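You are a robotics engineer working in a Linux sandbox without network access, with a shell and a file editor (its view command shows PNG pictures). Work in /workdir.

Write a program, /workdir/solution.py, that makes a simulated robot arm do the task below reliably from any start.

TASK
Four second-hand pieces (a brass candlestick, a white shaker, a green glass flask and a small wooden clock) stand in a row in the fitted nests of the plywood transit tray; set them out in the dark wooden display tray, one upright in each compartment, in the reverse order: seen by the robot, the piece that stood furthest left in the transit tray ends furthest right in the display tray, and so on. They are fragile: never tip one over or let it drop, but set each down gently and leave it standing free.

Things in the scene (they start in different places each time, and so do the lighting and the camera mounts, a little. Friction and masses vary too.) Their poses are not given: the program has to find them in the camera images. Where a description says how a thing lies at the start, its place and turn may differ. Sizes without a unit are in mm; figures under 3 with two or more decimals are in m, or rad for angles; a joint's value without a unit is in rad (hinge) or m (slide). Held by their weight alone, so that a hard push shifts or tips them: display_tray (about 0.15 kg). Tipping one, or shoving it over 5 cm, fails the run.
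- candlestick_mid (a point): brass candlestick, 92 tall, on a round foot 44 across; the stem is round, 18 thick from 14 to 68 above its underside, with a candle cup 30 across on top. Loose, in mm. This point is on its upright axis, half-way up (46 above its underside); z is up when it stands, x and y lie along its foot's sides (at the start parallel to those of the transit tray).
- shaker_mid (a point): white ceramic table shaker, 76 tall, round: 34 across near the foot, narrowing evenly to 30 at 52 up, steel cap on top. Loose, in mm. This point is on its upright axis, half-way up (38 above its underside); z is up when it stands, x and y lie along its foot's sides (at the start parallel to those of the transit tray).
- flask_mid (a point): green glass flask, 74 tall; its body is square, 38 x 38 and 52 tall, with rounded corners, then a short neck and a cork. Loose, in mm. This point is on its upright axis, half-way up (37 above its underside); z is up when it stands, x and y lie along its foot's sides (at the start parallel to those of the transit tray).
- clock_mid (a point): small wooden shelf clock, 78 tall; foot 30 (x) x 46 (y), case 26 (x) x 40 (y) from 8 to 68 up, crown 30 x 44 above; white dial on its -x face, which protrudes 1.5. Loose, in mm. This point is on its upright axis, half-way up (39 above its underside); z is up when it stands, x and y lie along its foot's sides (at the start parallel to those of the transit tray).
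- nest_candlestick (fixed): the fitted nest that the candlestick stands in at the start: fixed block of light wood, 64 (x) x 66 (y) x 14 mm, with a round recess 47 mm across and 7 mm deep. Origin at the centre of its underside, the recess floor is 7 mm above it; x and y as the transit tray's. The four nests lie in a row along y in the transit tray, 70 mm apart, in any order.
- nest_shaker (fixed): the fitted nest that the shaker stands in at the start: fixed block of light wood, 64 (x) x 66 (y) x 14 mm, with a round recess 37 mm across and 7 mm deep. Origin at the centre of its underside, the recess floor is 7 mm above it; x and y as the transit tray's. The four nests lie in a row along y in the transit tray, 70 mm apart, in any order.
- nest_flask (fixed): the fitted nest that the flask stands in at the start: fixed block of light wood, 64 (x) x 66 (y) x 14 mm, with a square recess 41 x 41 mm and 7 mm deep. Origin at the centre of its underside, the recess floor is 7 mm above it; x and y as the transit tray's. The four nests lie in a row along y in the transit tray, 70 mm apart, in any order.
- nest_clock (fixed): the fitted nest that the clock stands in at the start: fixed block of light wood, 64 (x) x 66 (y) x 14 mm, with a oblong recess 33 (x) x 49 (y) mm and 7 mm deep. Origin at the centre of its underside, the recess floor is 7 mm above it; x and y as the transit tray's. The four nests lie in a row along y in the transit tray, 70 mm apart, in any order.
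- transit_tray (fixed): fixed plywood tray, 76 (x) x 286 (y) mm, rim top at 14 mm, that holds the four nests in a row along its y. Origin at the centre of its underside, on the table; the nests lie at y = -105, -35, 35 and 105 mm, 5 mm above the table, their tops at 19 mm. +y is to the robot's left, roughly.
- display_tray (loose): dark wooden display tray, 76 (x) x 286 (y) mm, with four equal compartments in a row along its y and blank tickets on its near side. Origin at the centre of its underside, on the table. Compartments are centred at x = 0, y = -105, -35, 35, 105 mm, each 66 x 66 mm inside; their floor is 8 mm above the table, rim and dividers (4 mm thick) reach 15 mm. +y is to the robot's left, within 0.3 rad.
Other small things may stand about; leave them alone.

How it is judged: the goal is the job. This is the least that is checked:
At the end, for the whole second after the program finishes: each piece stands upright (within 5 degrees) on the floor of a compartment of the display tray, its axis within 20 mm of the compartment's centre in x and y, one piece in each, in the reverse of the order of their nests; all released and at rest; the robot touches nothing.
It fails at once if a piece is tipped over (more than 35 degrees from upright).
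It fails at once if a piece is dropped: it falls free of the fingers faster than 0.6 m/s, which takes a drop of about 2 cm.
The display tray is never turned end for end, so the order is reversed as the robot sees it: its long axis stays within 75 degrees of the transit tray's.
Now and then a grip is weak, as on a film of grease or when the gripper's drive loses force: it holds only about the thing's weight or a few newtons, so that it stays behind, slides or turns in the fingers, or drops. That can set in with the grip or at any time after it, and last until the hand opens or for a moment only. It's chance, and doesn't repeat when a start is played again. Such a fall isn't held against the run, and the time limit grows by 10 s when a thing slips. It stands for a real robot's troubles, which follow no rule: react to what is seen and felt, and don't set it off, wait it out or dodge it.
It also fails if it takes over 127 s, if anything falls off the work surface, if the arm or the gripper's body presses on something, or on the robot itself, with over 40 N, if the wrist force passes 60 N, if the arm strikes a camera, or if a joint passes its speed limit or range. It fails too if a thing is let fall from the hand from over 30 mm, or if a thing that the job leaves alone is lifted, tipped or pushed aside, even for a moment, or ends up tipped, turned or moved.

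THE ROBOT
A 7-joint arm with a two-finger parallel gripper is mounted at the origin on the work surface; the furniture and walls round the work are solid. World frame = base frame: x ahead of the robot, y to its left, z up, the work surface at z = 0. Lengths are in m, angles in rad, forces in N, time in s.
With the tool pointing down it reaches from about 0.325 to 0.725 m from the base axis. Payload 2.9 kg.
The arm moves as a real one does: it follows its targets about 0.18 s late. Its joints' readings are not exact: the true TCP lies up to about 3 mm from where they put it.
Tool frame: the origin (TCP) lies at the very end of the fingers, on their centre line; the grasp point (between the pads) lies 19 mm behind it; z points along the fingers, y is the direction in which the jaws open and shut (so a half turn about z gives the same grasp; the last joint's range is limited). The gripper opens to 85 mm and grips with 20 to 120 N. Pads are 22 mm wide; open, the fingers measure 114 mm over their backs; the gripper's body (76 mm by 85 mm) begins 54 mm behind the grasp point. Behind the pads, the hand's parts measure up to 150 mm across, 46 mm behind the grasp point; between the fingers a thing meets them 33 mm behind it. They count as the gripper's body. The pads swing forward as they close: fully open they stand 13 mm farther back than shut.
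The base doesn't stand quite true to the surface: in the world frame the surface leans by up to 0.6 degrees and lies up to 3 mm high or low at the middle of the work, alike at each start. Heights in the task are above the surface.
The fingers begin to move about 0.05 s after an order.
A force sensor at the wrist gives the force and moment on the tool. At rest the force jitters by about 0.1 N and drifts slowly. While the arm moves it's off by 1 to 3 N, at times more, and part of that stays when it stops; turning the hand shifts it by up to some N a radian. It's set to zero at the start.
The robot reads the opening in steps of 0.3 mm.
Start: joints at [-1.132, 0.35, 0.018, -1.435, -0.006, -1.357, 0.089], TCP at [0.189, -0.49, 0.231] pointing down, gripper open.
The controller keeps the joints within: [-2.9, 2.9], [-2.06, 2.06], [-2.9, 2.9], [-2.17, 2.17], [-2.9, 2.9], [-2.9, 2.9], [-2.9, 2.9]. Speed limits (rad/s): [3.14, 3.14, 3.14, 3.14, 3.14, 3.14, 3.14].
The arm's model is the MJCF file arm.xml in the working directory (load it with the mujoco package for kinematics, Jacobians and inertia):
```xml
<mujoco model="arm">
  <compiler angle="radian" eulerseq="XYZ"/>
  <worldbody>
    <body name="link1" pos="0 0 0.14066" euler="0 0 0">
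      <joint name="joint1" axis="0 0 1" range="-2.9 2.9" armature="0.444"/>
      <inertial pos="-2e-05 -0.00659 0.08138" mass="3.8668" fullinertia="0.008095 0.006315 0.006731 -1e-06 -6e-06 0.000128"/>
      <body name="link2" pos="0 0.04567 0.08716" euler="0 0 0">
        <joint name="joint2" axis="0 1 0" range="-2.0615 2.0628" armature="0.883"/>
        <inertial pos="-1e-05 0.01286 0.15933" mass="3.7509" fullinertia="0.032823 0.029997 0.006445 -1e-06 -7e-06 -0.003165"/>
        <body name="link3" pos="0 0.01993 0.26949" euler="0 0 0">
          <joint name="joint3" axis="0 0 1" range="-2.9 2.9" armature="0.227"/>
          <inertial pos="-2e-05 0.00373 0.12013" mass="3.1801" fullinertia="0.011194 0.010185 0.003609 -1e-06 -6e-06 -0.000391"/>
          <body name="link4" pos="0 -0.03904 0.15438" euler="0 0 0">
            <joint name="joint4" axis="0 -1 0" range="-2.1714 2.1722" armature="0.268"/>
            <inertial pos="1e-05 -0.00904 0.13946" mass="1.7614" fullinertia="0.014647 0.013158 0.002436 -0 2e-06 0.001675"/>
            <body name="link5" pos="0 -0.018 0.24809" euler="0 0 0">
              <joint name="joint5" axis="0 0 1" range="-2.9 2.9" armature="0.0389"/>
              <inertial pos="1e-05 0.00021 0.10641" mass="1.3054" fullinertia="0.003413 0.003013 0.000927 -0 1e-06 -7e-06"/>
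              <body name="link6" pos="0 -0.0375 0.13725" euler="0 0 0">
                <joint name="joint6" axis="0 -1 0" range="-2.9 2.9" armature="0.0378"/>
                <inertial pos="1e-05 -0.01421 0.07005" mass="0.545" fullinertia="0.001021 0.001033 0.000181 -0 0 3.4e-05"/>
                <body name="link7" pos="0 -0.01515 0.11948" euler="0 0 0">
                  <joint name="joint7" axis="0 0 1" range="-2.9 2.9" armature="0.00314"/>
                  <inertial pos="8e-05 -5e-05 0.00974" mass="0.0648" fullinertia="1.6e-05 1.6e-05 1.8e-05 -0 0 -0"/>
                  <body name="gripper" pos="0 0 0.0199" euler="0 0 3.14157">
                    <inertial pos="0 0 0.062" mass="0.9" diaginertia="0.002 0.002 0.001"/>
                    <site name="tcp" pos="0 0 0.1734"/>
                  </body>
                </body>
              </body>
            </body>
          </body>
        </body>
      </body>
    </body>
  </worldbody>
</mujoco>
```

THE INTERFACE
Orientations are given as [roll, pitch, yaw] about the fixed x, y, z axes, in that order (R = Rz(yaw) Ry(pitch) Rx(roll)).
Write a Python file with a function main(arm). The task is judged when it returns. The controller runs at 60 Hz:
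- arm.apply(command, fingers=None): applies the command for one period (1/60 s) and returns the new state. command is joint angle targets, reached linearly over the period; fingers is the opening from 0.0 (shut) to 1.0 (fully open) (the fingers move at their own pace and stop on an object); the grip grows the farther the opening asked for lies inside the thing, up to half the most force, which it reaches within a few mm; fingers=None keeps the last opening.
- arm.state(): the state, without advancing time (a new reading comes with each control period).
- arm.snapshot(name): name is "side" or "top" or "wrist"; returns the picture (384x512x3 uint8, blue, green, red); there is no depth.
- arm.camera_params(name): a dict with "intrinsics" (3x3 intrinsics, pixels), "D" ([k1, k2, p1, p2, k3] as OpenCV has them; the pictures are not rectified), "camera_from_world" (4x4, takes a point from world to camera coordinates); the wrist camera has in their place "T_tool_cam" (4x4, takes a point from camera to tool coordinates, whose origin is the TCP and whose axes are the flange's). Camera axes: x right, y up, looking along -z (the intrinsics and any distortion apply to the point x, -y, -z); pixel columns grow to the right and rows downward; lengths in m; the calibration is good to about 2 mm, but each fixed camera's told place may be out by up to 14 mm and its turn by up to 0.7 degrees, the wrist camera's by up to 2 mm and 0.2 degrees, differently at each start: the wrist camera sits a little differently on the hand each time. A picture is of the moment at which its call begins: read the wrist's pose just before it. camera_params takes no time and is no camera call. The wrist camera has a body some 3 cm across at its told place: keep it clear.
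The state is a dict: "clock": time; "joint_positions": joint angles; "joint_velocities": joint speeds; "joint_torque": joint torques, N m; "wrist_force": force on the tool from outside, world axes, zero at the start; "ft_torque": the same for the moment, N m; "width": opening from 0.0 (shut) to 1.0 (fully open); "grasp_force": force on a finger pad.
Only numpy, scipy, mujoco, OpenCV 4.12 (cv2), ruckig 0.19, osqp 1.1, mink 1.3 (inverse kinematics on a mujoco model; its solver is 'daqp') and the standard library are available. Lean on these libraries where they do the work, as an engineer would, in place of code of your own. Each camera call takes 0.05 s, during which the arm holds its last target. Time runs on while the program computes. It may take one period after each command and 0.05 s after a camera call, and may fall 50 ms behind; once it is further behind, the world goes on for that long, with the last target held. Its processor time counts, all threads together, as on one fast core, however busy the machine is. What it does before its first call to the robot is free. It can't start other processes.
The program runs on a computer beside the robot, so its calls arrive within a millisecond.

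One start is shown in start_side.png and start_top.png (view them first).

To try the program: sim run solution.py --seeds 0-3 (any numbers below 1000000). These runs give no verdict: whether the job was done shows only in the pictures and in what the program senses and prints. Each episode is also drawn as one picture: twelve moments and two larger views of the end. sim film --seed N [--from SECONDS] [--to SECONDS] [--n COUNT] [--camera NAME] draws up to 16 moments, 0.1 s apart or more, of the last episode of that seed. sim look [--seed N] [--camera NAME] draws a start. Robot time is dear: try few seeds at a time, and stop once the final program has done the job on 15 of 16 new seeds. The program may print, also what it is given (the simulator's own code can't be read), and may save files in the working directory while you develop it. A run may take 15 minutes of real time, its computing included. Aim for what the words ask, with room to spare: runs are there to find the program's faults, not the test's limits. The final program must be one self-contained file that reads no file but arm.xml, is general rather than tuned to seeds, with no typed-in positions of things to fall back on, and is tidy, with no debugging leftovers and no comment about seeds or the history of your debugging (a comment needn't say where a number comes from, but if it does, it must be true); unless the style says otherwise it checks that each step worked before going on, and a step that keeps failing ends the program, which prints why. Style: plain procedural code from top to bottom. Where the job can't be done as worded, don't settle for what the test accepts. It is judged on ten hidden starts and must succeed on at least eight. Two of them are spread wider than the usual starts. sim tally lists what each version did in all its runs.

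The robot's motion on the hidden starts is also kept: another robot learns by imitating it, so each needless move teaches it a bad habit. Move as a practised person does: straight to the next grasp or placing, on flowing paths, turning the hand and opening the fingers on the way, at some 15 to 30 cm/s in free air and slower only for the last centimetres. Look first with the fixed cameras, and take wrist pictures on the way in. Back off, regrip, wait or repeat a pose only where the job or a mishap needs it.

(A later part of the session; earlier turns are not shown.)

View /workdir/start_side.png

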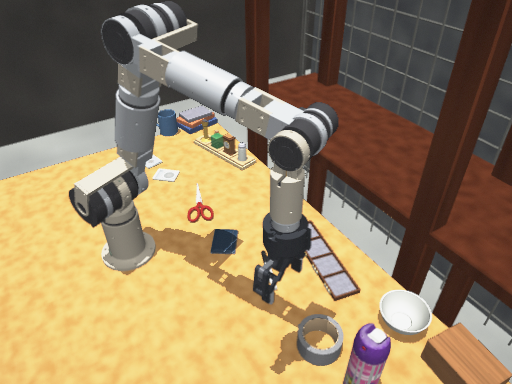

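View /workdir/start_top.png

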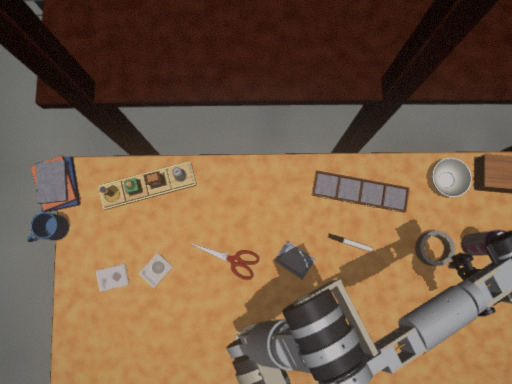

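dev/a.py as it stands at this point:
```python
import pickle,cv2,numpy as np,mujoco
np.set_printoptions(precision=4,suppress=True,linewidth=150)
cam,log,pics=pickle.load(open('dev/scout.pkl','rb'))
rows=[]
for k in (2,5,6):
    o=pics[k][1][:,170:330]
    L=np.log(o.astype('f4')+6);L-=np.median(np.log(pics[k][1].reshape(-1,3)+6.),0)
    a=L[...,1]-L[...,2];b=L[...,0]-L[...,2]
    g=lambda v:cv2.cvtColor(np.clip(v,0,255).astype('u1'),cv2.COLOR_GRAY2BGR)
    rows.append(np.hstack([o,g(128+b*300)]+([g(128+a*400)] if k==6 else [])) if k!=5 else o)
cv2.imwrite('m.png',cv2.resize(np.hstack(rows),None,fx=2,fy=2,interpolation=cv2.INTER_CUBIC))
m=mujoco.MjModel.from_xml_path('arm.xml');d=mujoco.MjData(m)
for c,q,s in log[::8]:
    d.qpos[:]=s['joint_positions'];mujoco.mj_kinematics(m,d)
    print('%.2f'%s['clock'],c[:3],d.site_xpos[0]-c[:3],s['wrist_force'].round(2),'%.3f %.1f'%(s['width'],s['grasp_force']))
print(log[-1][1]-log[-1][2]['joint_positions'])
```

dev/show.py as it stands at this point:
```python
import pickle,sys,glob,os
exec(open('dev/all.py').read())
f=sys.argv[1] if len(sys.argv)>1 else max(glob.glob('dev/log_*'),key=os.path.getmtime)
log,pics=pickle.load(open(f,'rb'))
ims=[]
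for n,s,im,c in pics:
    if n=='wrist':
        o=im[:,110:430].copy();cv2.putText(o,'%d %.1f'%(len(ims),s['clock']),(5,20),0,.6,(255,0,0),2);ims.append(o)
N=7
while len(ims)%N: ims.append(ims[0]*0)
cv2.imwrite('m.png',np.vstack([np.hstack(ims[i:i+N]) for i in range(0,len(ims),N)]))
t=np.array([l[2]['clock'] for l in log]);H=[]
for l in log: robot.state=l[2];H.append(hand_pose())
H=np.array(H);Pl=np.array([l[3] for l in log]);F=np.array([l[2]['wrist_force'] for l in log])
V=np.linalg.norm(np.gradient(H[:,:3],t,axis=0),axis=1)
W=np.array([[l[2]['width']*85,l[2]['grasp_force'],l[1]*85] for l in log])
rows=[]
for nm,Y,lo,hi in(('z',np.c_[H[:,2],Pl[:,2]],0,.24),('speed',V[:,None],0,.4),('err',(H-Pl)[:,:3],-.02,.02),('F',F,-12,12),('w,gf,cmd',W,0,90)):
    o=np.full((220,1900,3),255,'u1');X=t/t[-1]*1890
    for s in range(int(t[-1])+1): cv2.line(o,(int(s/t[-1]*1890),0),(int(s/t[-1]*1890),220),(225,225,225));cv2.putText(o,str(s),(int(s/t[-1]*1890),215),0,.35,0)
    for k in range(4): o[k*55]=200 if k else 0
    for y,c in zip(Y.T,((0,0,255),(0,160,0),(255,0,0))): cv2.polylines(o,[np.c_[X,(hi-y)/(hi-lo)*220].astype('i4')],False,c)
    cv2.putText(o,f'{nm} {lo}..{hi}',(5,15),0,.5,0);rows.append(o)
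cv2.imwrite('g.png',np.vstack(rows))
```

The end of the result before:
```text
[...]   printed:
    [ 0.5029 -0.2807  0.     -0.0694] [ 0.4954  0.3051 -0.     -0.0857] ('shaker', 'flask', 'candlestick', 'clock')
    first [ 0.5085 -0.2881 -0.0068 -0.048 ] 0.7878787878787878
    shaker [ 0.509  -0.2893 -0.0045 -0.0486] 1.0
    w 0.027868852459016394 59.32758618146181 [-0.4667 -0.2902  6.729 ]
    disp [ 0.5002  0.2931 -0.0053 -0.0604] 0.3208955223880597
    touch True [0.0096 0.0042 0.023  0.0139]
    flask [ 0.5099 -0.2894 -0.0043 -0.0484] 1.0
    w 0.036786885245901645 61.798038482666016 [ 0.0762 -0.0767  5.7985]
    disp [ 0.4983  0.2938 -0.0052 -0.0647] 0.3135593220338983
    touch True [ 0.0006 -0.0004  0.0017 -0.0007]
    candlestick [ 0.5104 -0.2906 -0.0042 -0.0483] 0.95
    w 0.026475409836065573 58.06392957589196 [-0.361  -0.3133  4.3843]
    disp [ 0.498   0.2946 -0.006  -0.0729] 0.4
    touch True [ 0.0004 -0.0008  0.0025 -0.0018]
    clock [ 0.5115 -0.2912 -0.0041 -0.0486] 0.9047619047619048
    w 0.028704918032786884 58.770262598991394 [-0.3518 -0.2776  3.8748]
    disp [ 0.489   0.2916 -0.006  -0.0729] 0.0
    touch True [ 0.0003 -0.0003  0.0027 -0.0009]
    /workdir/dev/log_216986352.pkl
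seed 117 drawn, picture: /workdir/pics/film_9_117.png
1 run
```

```bash
cd /workdir; mv dev/log_216843302.pkl dev/log_s1.pkl; mv dev/log_216938583.pkl dev/log_s110.pkl;mv dev/log_216933658.pkl dev/log_s111.pkl;mv dev/log_216940775.pkl dev/log_s112.pkl;mv dev/log_216935755.pkl dev/log_s113.pkl;mv dev/log_216986352.pkl dev/log_s117.pkl; python dev/show.py dev/log_s110.pkl; mv m.png m1.png;  python dev/show.py dev/log_s117.pkl
```

View /workdir/m1.png

View /workdir/m.png

View /workdir/g.png

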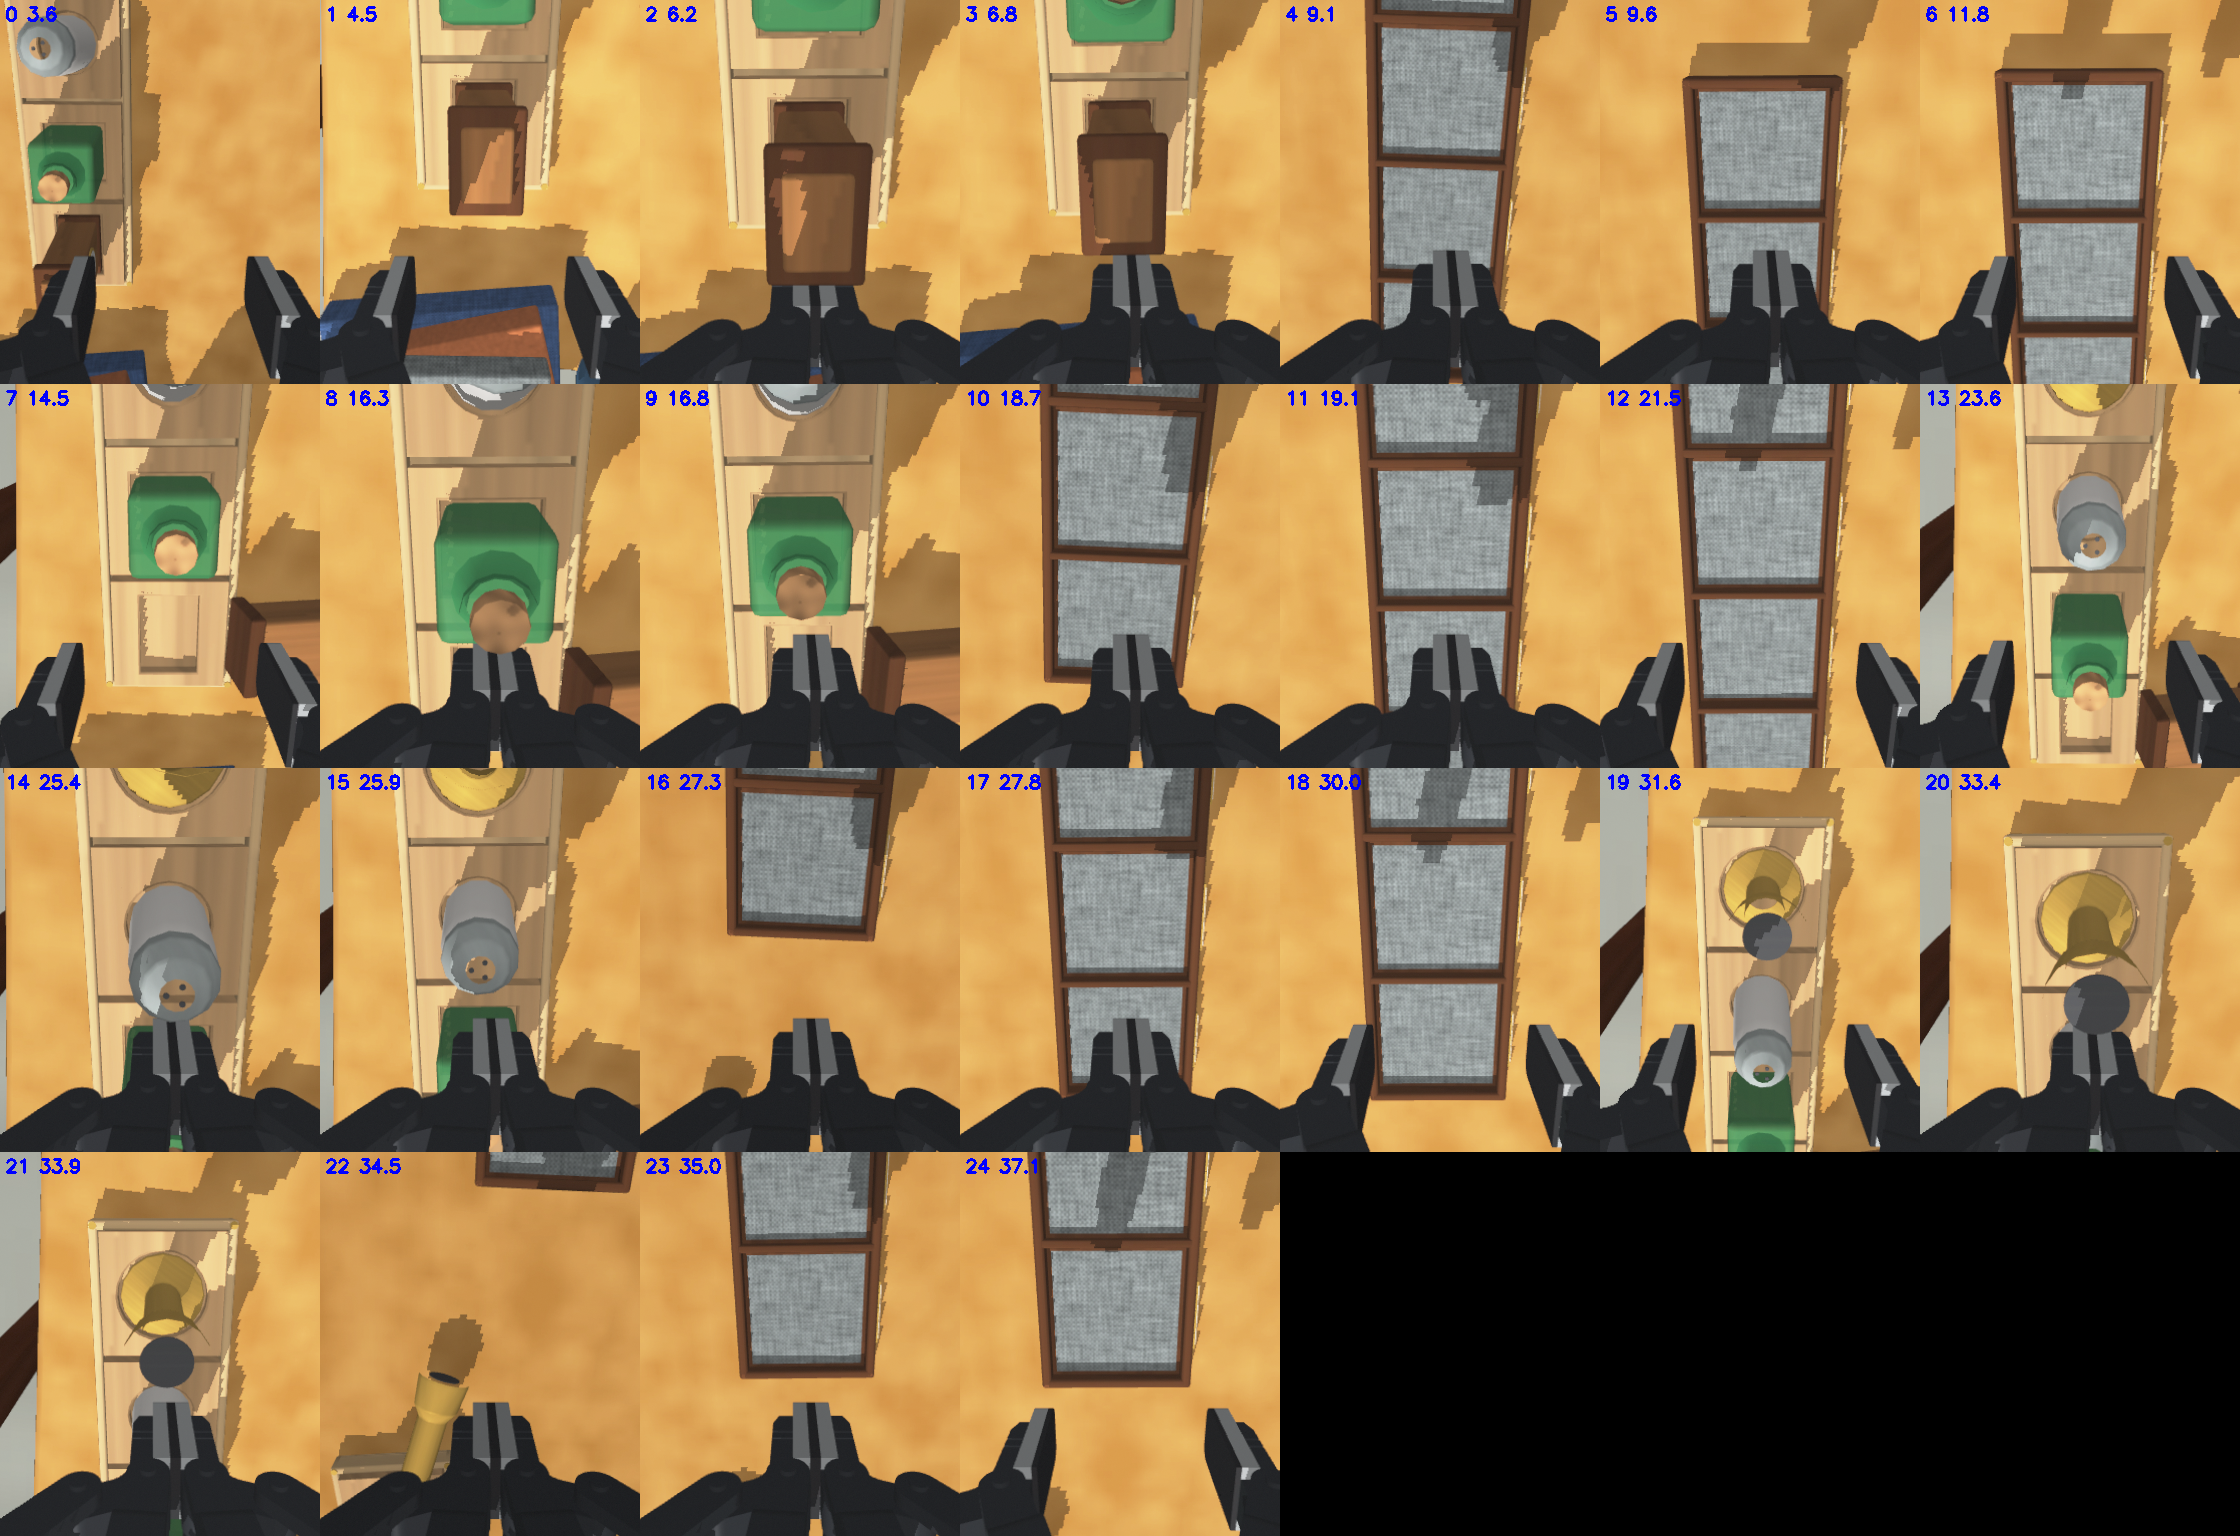

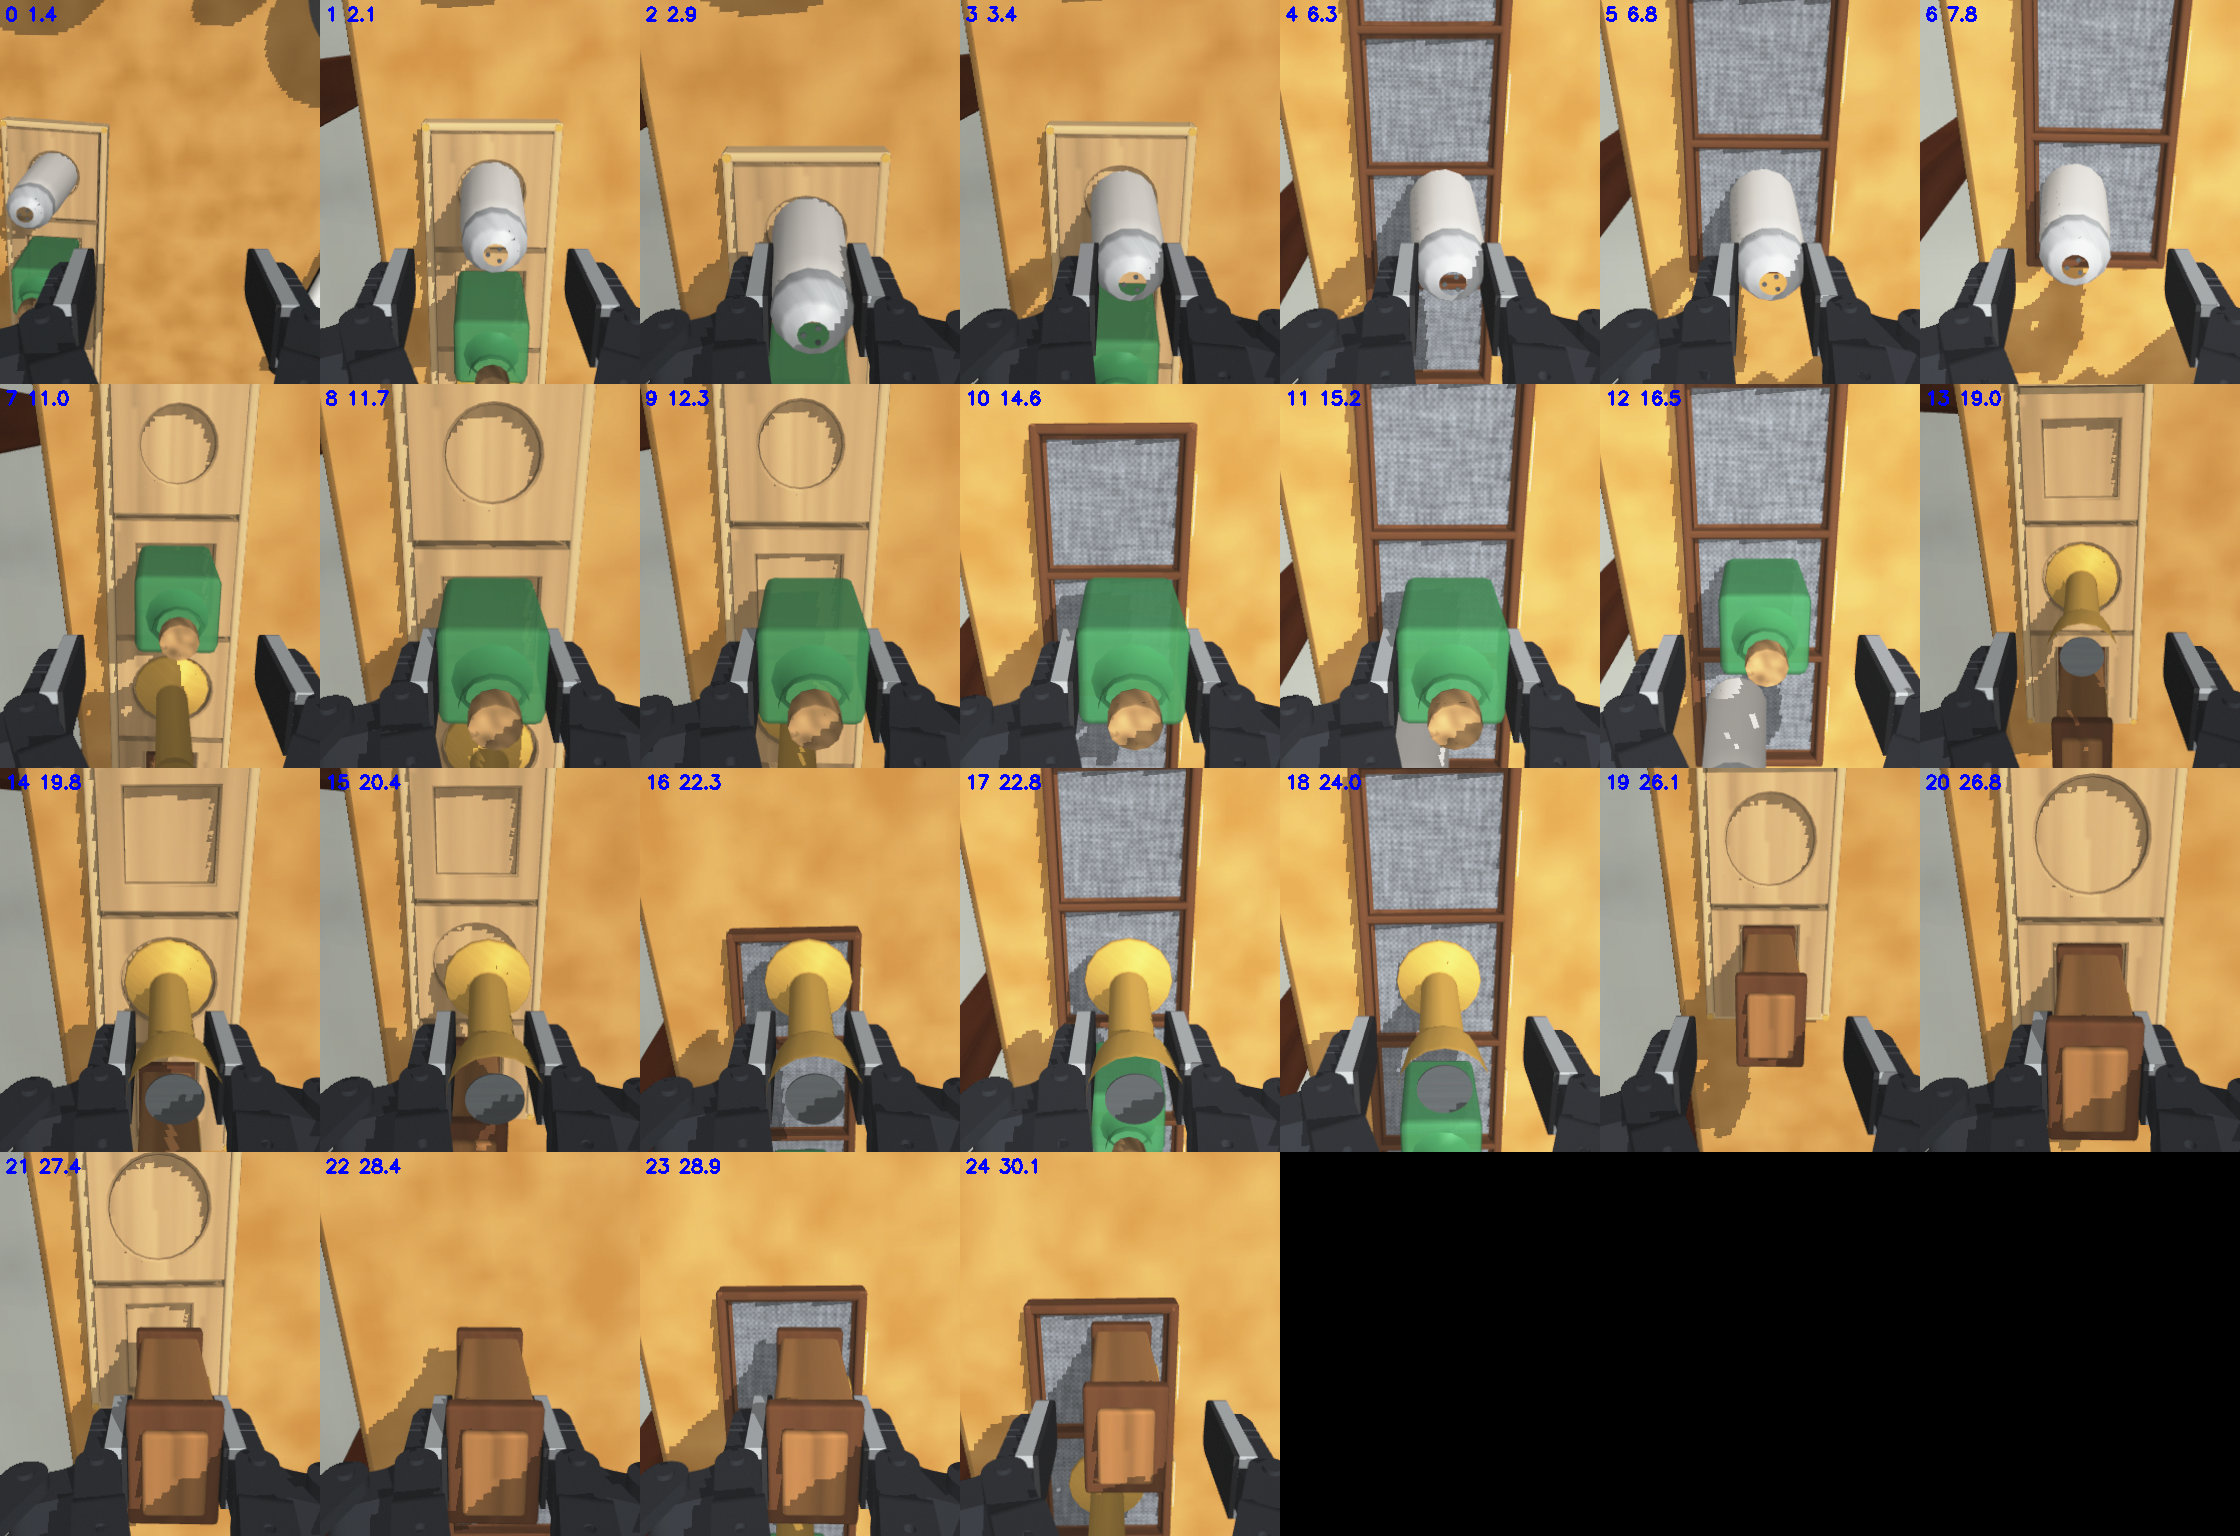

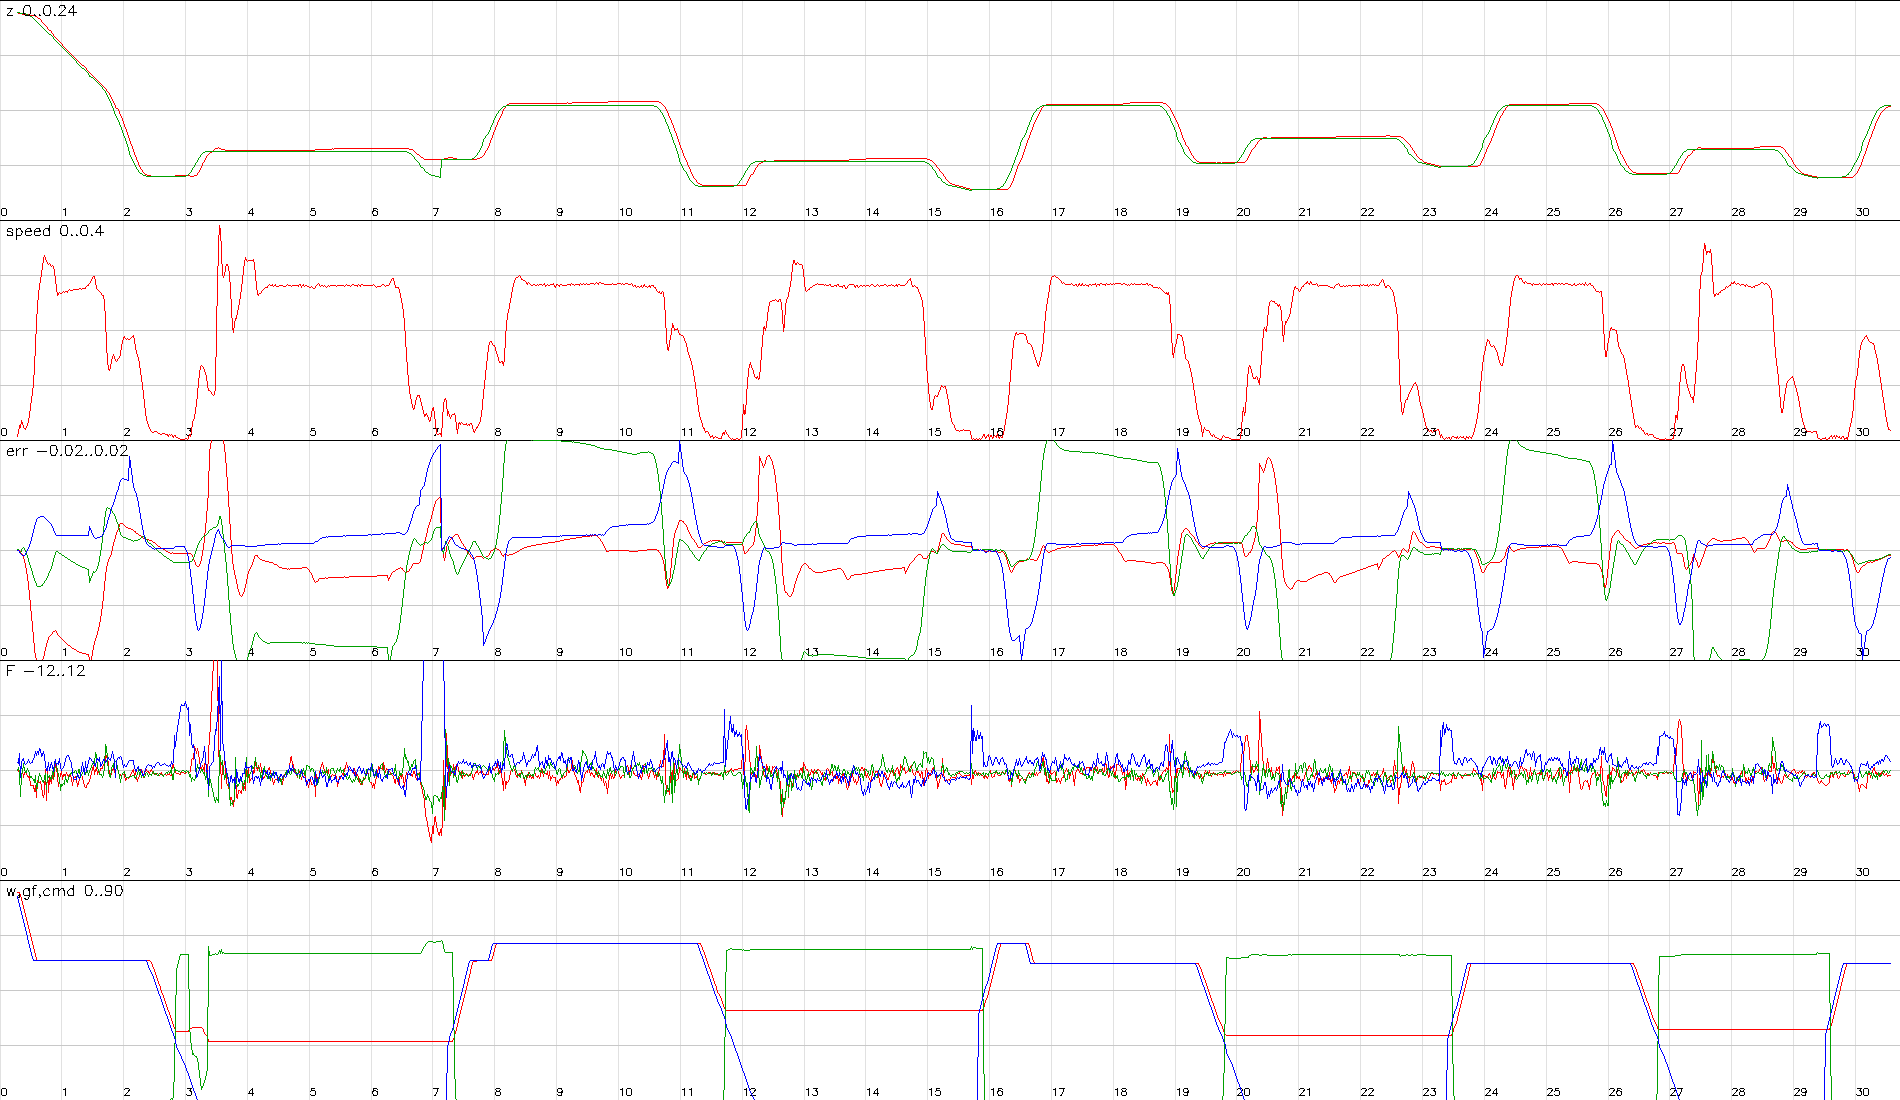

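```bash
cd /workdir; cat > dev/a.py <<'E'
import pickle,glob
exec(open('dev/all.py').read())
np.set_printoptions(precision=2,suppress=True,linewidth=150)
log,pics=pickle.load(open('dev/log_s117.pkl','rb'))
for q,f,s,p in log:
    if 2.7<s['clock']<3.65 or 15.5<s['clock']<15.9:
        robot.state=s;print('%.2f'%s['clock'],hand_pose()[:3]*1000,p[:3]*1000,'w %.1f gf %.1f'%(width()*1000,s['grasp_force']),s['wrist_force'],s['ft_torque'])
rows=[]
for f,ks in (('s1',(2,11,15,17,21,23)),('s117',(5,9,15,17,21,24)),('s112',(5,9,11,15,17,23))):
    log,pics=pickle.load(open(f'dev/log_{f}.pkl','rb'));A=[];B=[]
    for k in ks:
        n,s,im,c=pics[k+1];v=make_view(im,c,np.eye(4));C=v.colour[60:,180:380]
        A.append(np.hstack([np.clip(np.stack([C[...,1]*200+220,C[...,0]*350+160,160-(C[...,0]-.4*C[...,1])*700],-1),0,255)]))
        B.append(im[60:,180:380])
    rows.append(np.hstack(A+B[1::2]))
cv2.imwrite('m.png',np.vstack(rows).astype('u1'))
E
python dev/a.py
```

View /workdir/m.png

```text
2.71 [ 503.61 -395.69   47.68] [ 503.93 -394.19   47.46] w 37.6 gf 0.0 [-0.52 -0.34  0.53] [-0.   -0.02  0.01]
2.73 [ 503.52 -395.76   47.68] [ 503.93 -394.19   47.46] w 36.5 gf 0.0 [-0.49 -0.22  0.38] [-0.   -0.01  0.01]
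2.74 [ 503.46 -395.85   47.69] [ 503.93 -394.19   47.46] w 35.4 gf 0.0 [-0.38 -0.32  0.52] [-0.01 -0.01 -0.01]
2.76 [ 503.35 -396.03   47.74] [ 503.93 -394.19   47.46] w 34.3 gf 0.0 [-0.59 -0.27  0.38] [-0.01 -0.01 -0.01]
2.77 [ 503.33 -396.12   47.73] [ 503.93 -394.19   47.46] w 33.2 gf 0.5 [-0.55  0.22  0.91] [ 0.04 -0.14  0.  ]
2.79 [ 503.42 -396.36   47.8 ] [ 503.93 -394.19   47.46] w 31.8 gf 0.0 [ 0.71 -1.    0.63] [-0.05 -0.12  0.  ]
2.81 [ 503.34 -396.39   47.79] [ 503.93 -394.19   47.46] w 30.7 gf 0.9 [ 0.64 -1.07  0.78] [-0.03 -0.02  0.  ]
2.83 [ 503.34 -396.43   47.9 ] [ 503.93 -394.19   47.46] w 29.8 gf 13.8 [-0.06  0.26  3.73] [ 0.16 -0.06 -0.01]
2.84 [ 503.32 -396.43   48.06] [ 503.93 -394.19   47.46] w 28.7 gf 32.7 [-0.11 -0.05  2.59] [ 0.09 -0.09 -0.01]
2.86 [ 503.34 -396.45   48.16] [ 503.93 -394.19   47.46] w 28.1 gf 53.4 [-0.37 -0.03  3.8 ] [ 0.09 -0.    0.  ]
2.92 [ 503.34 -396.43   48.16] [ 503.93 -394.19   47.46] w 27.9 gf 59.3 [-0.47 -0.29  6.73] [ 0.02 -0.03 -0.  ]
2.94 [ 503.31 -396.42   48.16] [ 503.93 -394.19   47.47] w 27.9 gf 59.3 [-0.23 -0.12  7.09] [ 0.05 -0.06 -0.01]
2.96 [ 503.35 -396.43   48.17] [ 503.93 -394.19   47.51] w 27.9 gf 59.3 [-0.28 -0.06  7.03] [ 0.05 -0.05 -0.01]
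2.98 [ 503.34 -396.45   48.19] [ 503.93 -394.19   47.63] w 27.9 gf 59.3 [-0.38 -0.2   6.99] [ 0.01 -0.02 -0.01]
2.99 [ 503.32 -396.46   48.18] [ 503.93 -394.19   47.86] w 27.9 gf 59.5 [-0.4  -0.25  7.49] [ 0.01  0.   -0.01]
3.01 [ 503.33 -396.4    48.13] [ 503.93 -394.19   48.24] w 27.9 gf 59.4 [-0.28 -0.06  7.02] [ 0.04  0.02 -0.  ]
3.02 [ 503.29 -396.42   48.14] [ 503.93 -394.19   48.8 ] w 27.9 gf 59.4 [-0.19 -0.14  6.56] [ 0.03 -0.02  0.  ]
3.04 [ 503.34 -396.44   48.17] [ 503.93 -394.19   49.59] w 27.9 gf 59.4 [-0.24 -0.13  6.84] [ 0.04 -0.    0.01]
3.06 [ 503.27 -396.38   48.05] [ 503.93 -394.19   50.63] w 29.0 gf 31.4 [-0.22 -0.66  3.74] [-0.05 -0.04  0.01]
3.08 [ 503.25 -396.35   47.88] [ 503.93 -394.19   51.91] w 29.3 gf 24.4 [-0.21 -0.44  4.93] [-0.03 -0.02  0.01]
3.09 [ 503.2  -396.31   47.85] [ 503.93 -394.19   53.39] w 29.3 gf 22.8 [ 1.07 -1.27  3.08] [-0.14 -0.21  0.  ]
3.11 [ 502.88 -396.04   47.91] [ 503.93 -394.19   55.03] w 29.5 gf 18.8 [ 1.22 -0.86  2.48] [-0.09 -0.23  0.  ]
3.12 [ 502.37 -395.68   47.93] [ 503.93 -394.19   56.79] w 29.5 gf 19.0 [ 1.16 -1.04  2.78] [-0.12 -0.38 -0.01]
3.14 [ 502.   -395.27   48.06] [ 503.93 -394.19   58.65] w 29.5 gf 18.2 [ 2.55 -1.18  2.05] [-0.18 -0.63 -0.01]
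3.16 [ 501.52 -394.73   48.33] [ 503.93 -394.19   60.55] w 29.5 gf 17.8 [ 2.3  -0.88  0.48] [-0.16 -0.66  0.  ]
3.17 [ 501.12 -394.11   49.05] [ 503.92 -394.19   62.47] w 29.5 gf 18.0 [ 1.81 -0.16 -0.85] [-0.09 -0.66 -0.01]
3.19 [ 500.79 -393.51   50.06] [ 503.87 -394.19   64.36] w 29.5 gf 16.8 [ 2.38  0.55 -0.72] [-0.04 -0.67 -0.01]
3.21 [ 500.69 -393.08   51.57] [ 503.74 -394.18   66.19] w 29.5 gf 14.3 [ 1.78  0.22 -0.31] [-0.07 -0.56 -0.01]
3.23 [ 500.72 -392.75   53.44] [ 503.51 -394.17   67.92] w 29.5 gf 10.9 [ 1.11  0.06 -0.01] [-0.06 -0.38 -0.01]
3.24 [ 500.75 -392.48   55.57] [ 503.13 -394.15   69.52] w 29.5 gf 7.5 [ 0.21 -0.27  0.63] [-0.03 -0.24  0.  ]
3.26 [ 500.93 -392.15   57.81] [ 502.59 -394.12   70.94] w 29.5 gf 4.5 [0.1  0.01 0.92] [-0.01 -0.14 -0.01]
3.27 [ 501.14 -391.87   60.03] [ 501.83 -394.09   72.16] w 29.3 gf 5.2 [0.48 0.07 1.05] [-0.01 -0.13 -0.  ]
3.29 [ 501.36 -391.63   62.25] [ 500.85 -394.04   73.13] w 28.7 gf 5.9 [ 0.21 -0.42  1.5 ] [-0.02 -0.13  0.02]
3.31 [ 501.61 -391.41   64.36] [ 499.59 -393.98   73.85] w 27.3 gf 7.4 [-0.2  -0.29  2.56] [-0.03 -0.34  0.  ]
3.33 [ 501.98 -391.23   66.41] [ 498.03 -393.9    74.35] w 26.8 gf 8.9 [ 1.73 -1.02  1.44] [-0.07 -0.31 -0.01]
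3.34 [ 502.   -390.98   68.39] [ 496.14 -393.81   74.68] w 26.5 gf 10.8 [-0.59 -0.67 -0.13] [-0.01 -0.06 -0.  ]
3.36 [ 502.   -390.64   70.2 ] [ 493.9  -393.7    74.88] w 26.2 gf 13.0 [-1.12 -0.04 -0.06] [ 0.02  0.01 -0.  ]
3.38 [ 502.06 -390.39   71.72] [ 491.33 -393.58   74.97] w 24.0 gf 62.9 [ 2.39 -2.93 -2.08] [-0.21 -0.3   0.01]
3.39 [ 501.41 -389.73   73.03] [ 483.7 -393.2   75. ] w 24.0 gf 59.1 [ 2.95 -0.73  0.38] [-0.07 -0.59  0.01]
3.46 [ 497.4  -388.65   75.77] [ 474.76 -392.77   75.  ] w 24.0 gf 59.7 [13.89 -2.68  0.9 ] [-0.38 -3.75  0.04]
3.48 [ 496.35 -388.54   76.65] [ 470.92 -392.58   75.  ] w 24.0 gf 59.7 [15.67 -3.14  3.18] [-0.41 -4.14  0.07]
3.49 [ 495.29 -388.36   77.51] [ 466.99 -392.39   75.  ] w 24.0 gf 59.8 [19.04 -3.58  4.47] [-0.47 -4.63  0.06]
3.51 [ 493.76 -387.87   78.22] [ 462.99 -392.2    75.  ] w 24.0 gf 59.7 [23.16 -2.98  4.35] [-0.39 -4.68  0.02]
3.52 [ 488.6  -387.08   78.67] [ 458.97 -391.97   75.  ] w 24.0 gf 59.9 [ 3.15 -3.52  7.88] [-0.51 -0.29 -0.  ]
3.54 [ 482.18 -385.57   78.16] [ 454.94 -391.7    75.  ] w 24.0 gf 61.2 [-0.24  2.14 10.18] [ 0.13 -0.38  0.  ]
3.56 [ 475.75 -385.26   77.87] [ 450.96 -391.33   75.  ] w 24.0 gf 59.9 [1.23 1.2  2.1 ] [ 0.34 -0.18  0.01]
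3.58 [ 469.44 -385.53   77.34] [ 447.04 -390.85   75.  ] w 24.0 gf 61.5 [-2.04  0.57 12.09] [ 0.29 -0.36  0.  ]
3.59 [ 464.44 -386.31   77.17] [ 443.23 -390.22   75.  ] w 24.0 gf 60.1 [0.79 0.99 3.17] [ 0.14 -0.11  0.  ]
3.61 [ 459.6  -387.26   76.97] [ 439.56 -389.41   75.  ] w 24.0 gf 60.2 [-0.49 -0.03  2.53] [ 0.03 -0.1   0.02]
3.62 [ 454.77 -388.03   76.69] [ 436.06 -388.39   75.  ] w 24.0 gf 60.0 [ 1.47 -0.99  1.64] [-0.06 -0.28  0.01]
3.64 [ 449.68 -388.4    76.36] [ 432.77 -387.13   75.  ] w 24.0 gf 59.8 [ 0.19 -0.67  0.36] [-0.09 -0.04 -0.  ]
15.51 [501.55 328.48  36.82] [500.59 328.78  35.33] w 36.8 gf 61.5 [-0.27 -0.14 -0.9 ] [-0.   -0.02 -0.  ]
15.53 [501.54 328.5   36.6 ] [500.59 328.78  35.06] w 36.8 gf 61.5 [-0.53 -0.12 -0.75] [-0.01 -0.01  0.  ]
15.54 [501.44 328.51  36.26] [500.59 328.78  34.8 ] w 36.8 gf 61.5 [-0.65 -0.12 -0.79] [-0.01 -0.01  0.01]
15.56 [501.48 328.49  36.04] [500.59 328.78  34.53] w 36.8 gf 61.5 [-0.76 -0.12 -0.78] [ 0.   -0.01  0.  ]
15.57 [501.38 328.45  35.72] [500.59 328.78  34.26] w 36.8 gf 61.5 [-0.67 -0.28 -0.79] [ 0.01 -0.02  0.  ]
15.59 [501.36 328.46  35.43] [500.59 328.78  34.  ] w 36.8 gf 61.5 [-0.6  -0.38 -0.83] [ 0.01 -0.01  0.01]
15.61 [501.31 328.47  35.14] [500.59 328.78  33.73] w 36.8 gf 61.5 [-0.56 -0.39 -0.95] [ 0.   -0.01 -0.  ]
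15.62 [501.28 328.47  34.86] [500.59 328.78  33.46] w 36.8 gf 61.5 [-0.59 -0.25 -0.74] [ 0.   -0.02  0.  ]
15.64 [501.26 328.36  34.55] [500.59 328.78  33.2 ] w 36.8 gf 61.5 [-0.63 -0.34 -0.93] [ 0.   -0.01  0.03]
15.66 [501.25 328.4   34.27] [500.59 328.78  32.93] w 36.8 gf 61.5 [-0.6  -0.42 -1.  ] [ 0.01 -0.02 -0.01]
15.68 [501.19 328.4   34.  ] [500.59 328.78  32.66] w 36.8 gf 61.5 [-0.61 -0.23 -1.07] [-0.01 -0.    0.01]
15.69 [501.21 328.35  33.72] [500.59 328.78  32.4 ] w 36.8 gf 61.5 [-0.39 -0.16 -0.78] [ 0.01 -0.02  0.01]
15.71 [501.17 328.42  33.5 ] [500.59 328.78  32.13] w 36.8 gf 62.8 [-1.55  0.72  7.03] [0.13 0.05 0.02]
15.72 [501.2  328.37  33.54] [501.17 328.42  33.5 ] w 36.8 gf 61.7 [-0.5  -0.39  1.75] [-0.04 -0.   -0.01]
15.74 [501.18 328.46  33.47] [501.17 328.42  33.5 ] w 36.8 gf 62.3 [-0.97 -0.25  4.5 ] [-0.04 -0.09  0.  ]
15.76 [501.18 328.42  33.47] [501.17 328.42  33.5 ] w 36.8 gf 62.2 [-0.32 -0.55  4.05] [-0.13 -0.09 -0.01]
15.78 [501.16 328.45  33.47] [501.17 328.42  33.5 ] w 36.8 gf 62.2 [-0.   -0.56  3.17] [-0.1  -0.16 -0.  ]
15.79 [501.15 328.43  33.5 ] [501.17 328.42  33.5 ] w 36.8 gf 62.1 [-0.29 -0.45  3.26] [-0.05 -0.13  0.01]
15.81 [501.18 328.4   33.53] [501.17 328.42  33.5 ] w 36.8 gf 62.1 [-0.63 -0.43  4.29] [-0.05 -0.03 -0.  ]
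15.82 [501.17 328.39  33.48] [501.17 328.42  33.5 ] w 36.8 gf 62.1 [-0.28 -0.39  3.45] [-0.05 -0.12 -0.  ]
15.84 [501.15 328.42  33.49] [501.17 328.42  33.5 ] w 36.8 gf 62.1 [-0.35 -0.62  3.42] [-0.09 -0.12  0.01]
15.86 [501.2  328.45  33.53] [501.17 328.42  33.5 ] w 36.8 gf 62.1 [-0.43 -0.47  4.05] [-0.08 -0.07 -0.01]
15.88 [501.16 328.38  33.48] [501.17 328.42  33.5 ] w 36.8 gf 62.1 [-0.58 -0.5   3.41] [-0.05 -0.1  -0.  ]
15.89 [501.15 328.42  33.44] [501.17 328.42  33.5 ] w 36.8 gf 62.1 [-0.61 -0.36  3.68] [-0.04 -0.07  0.  ]
```

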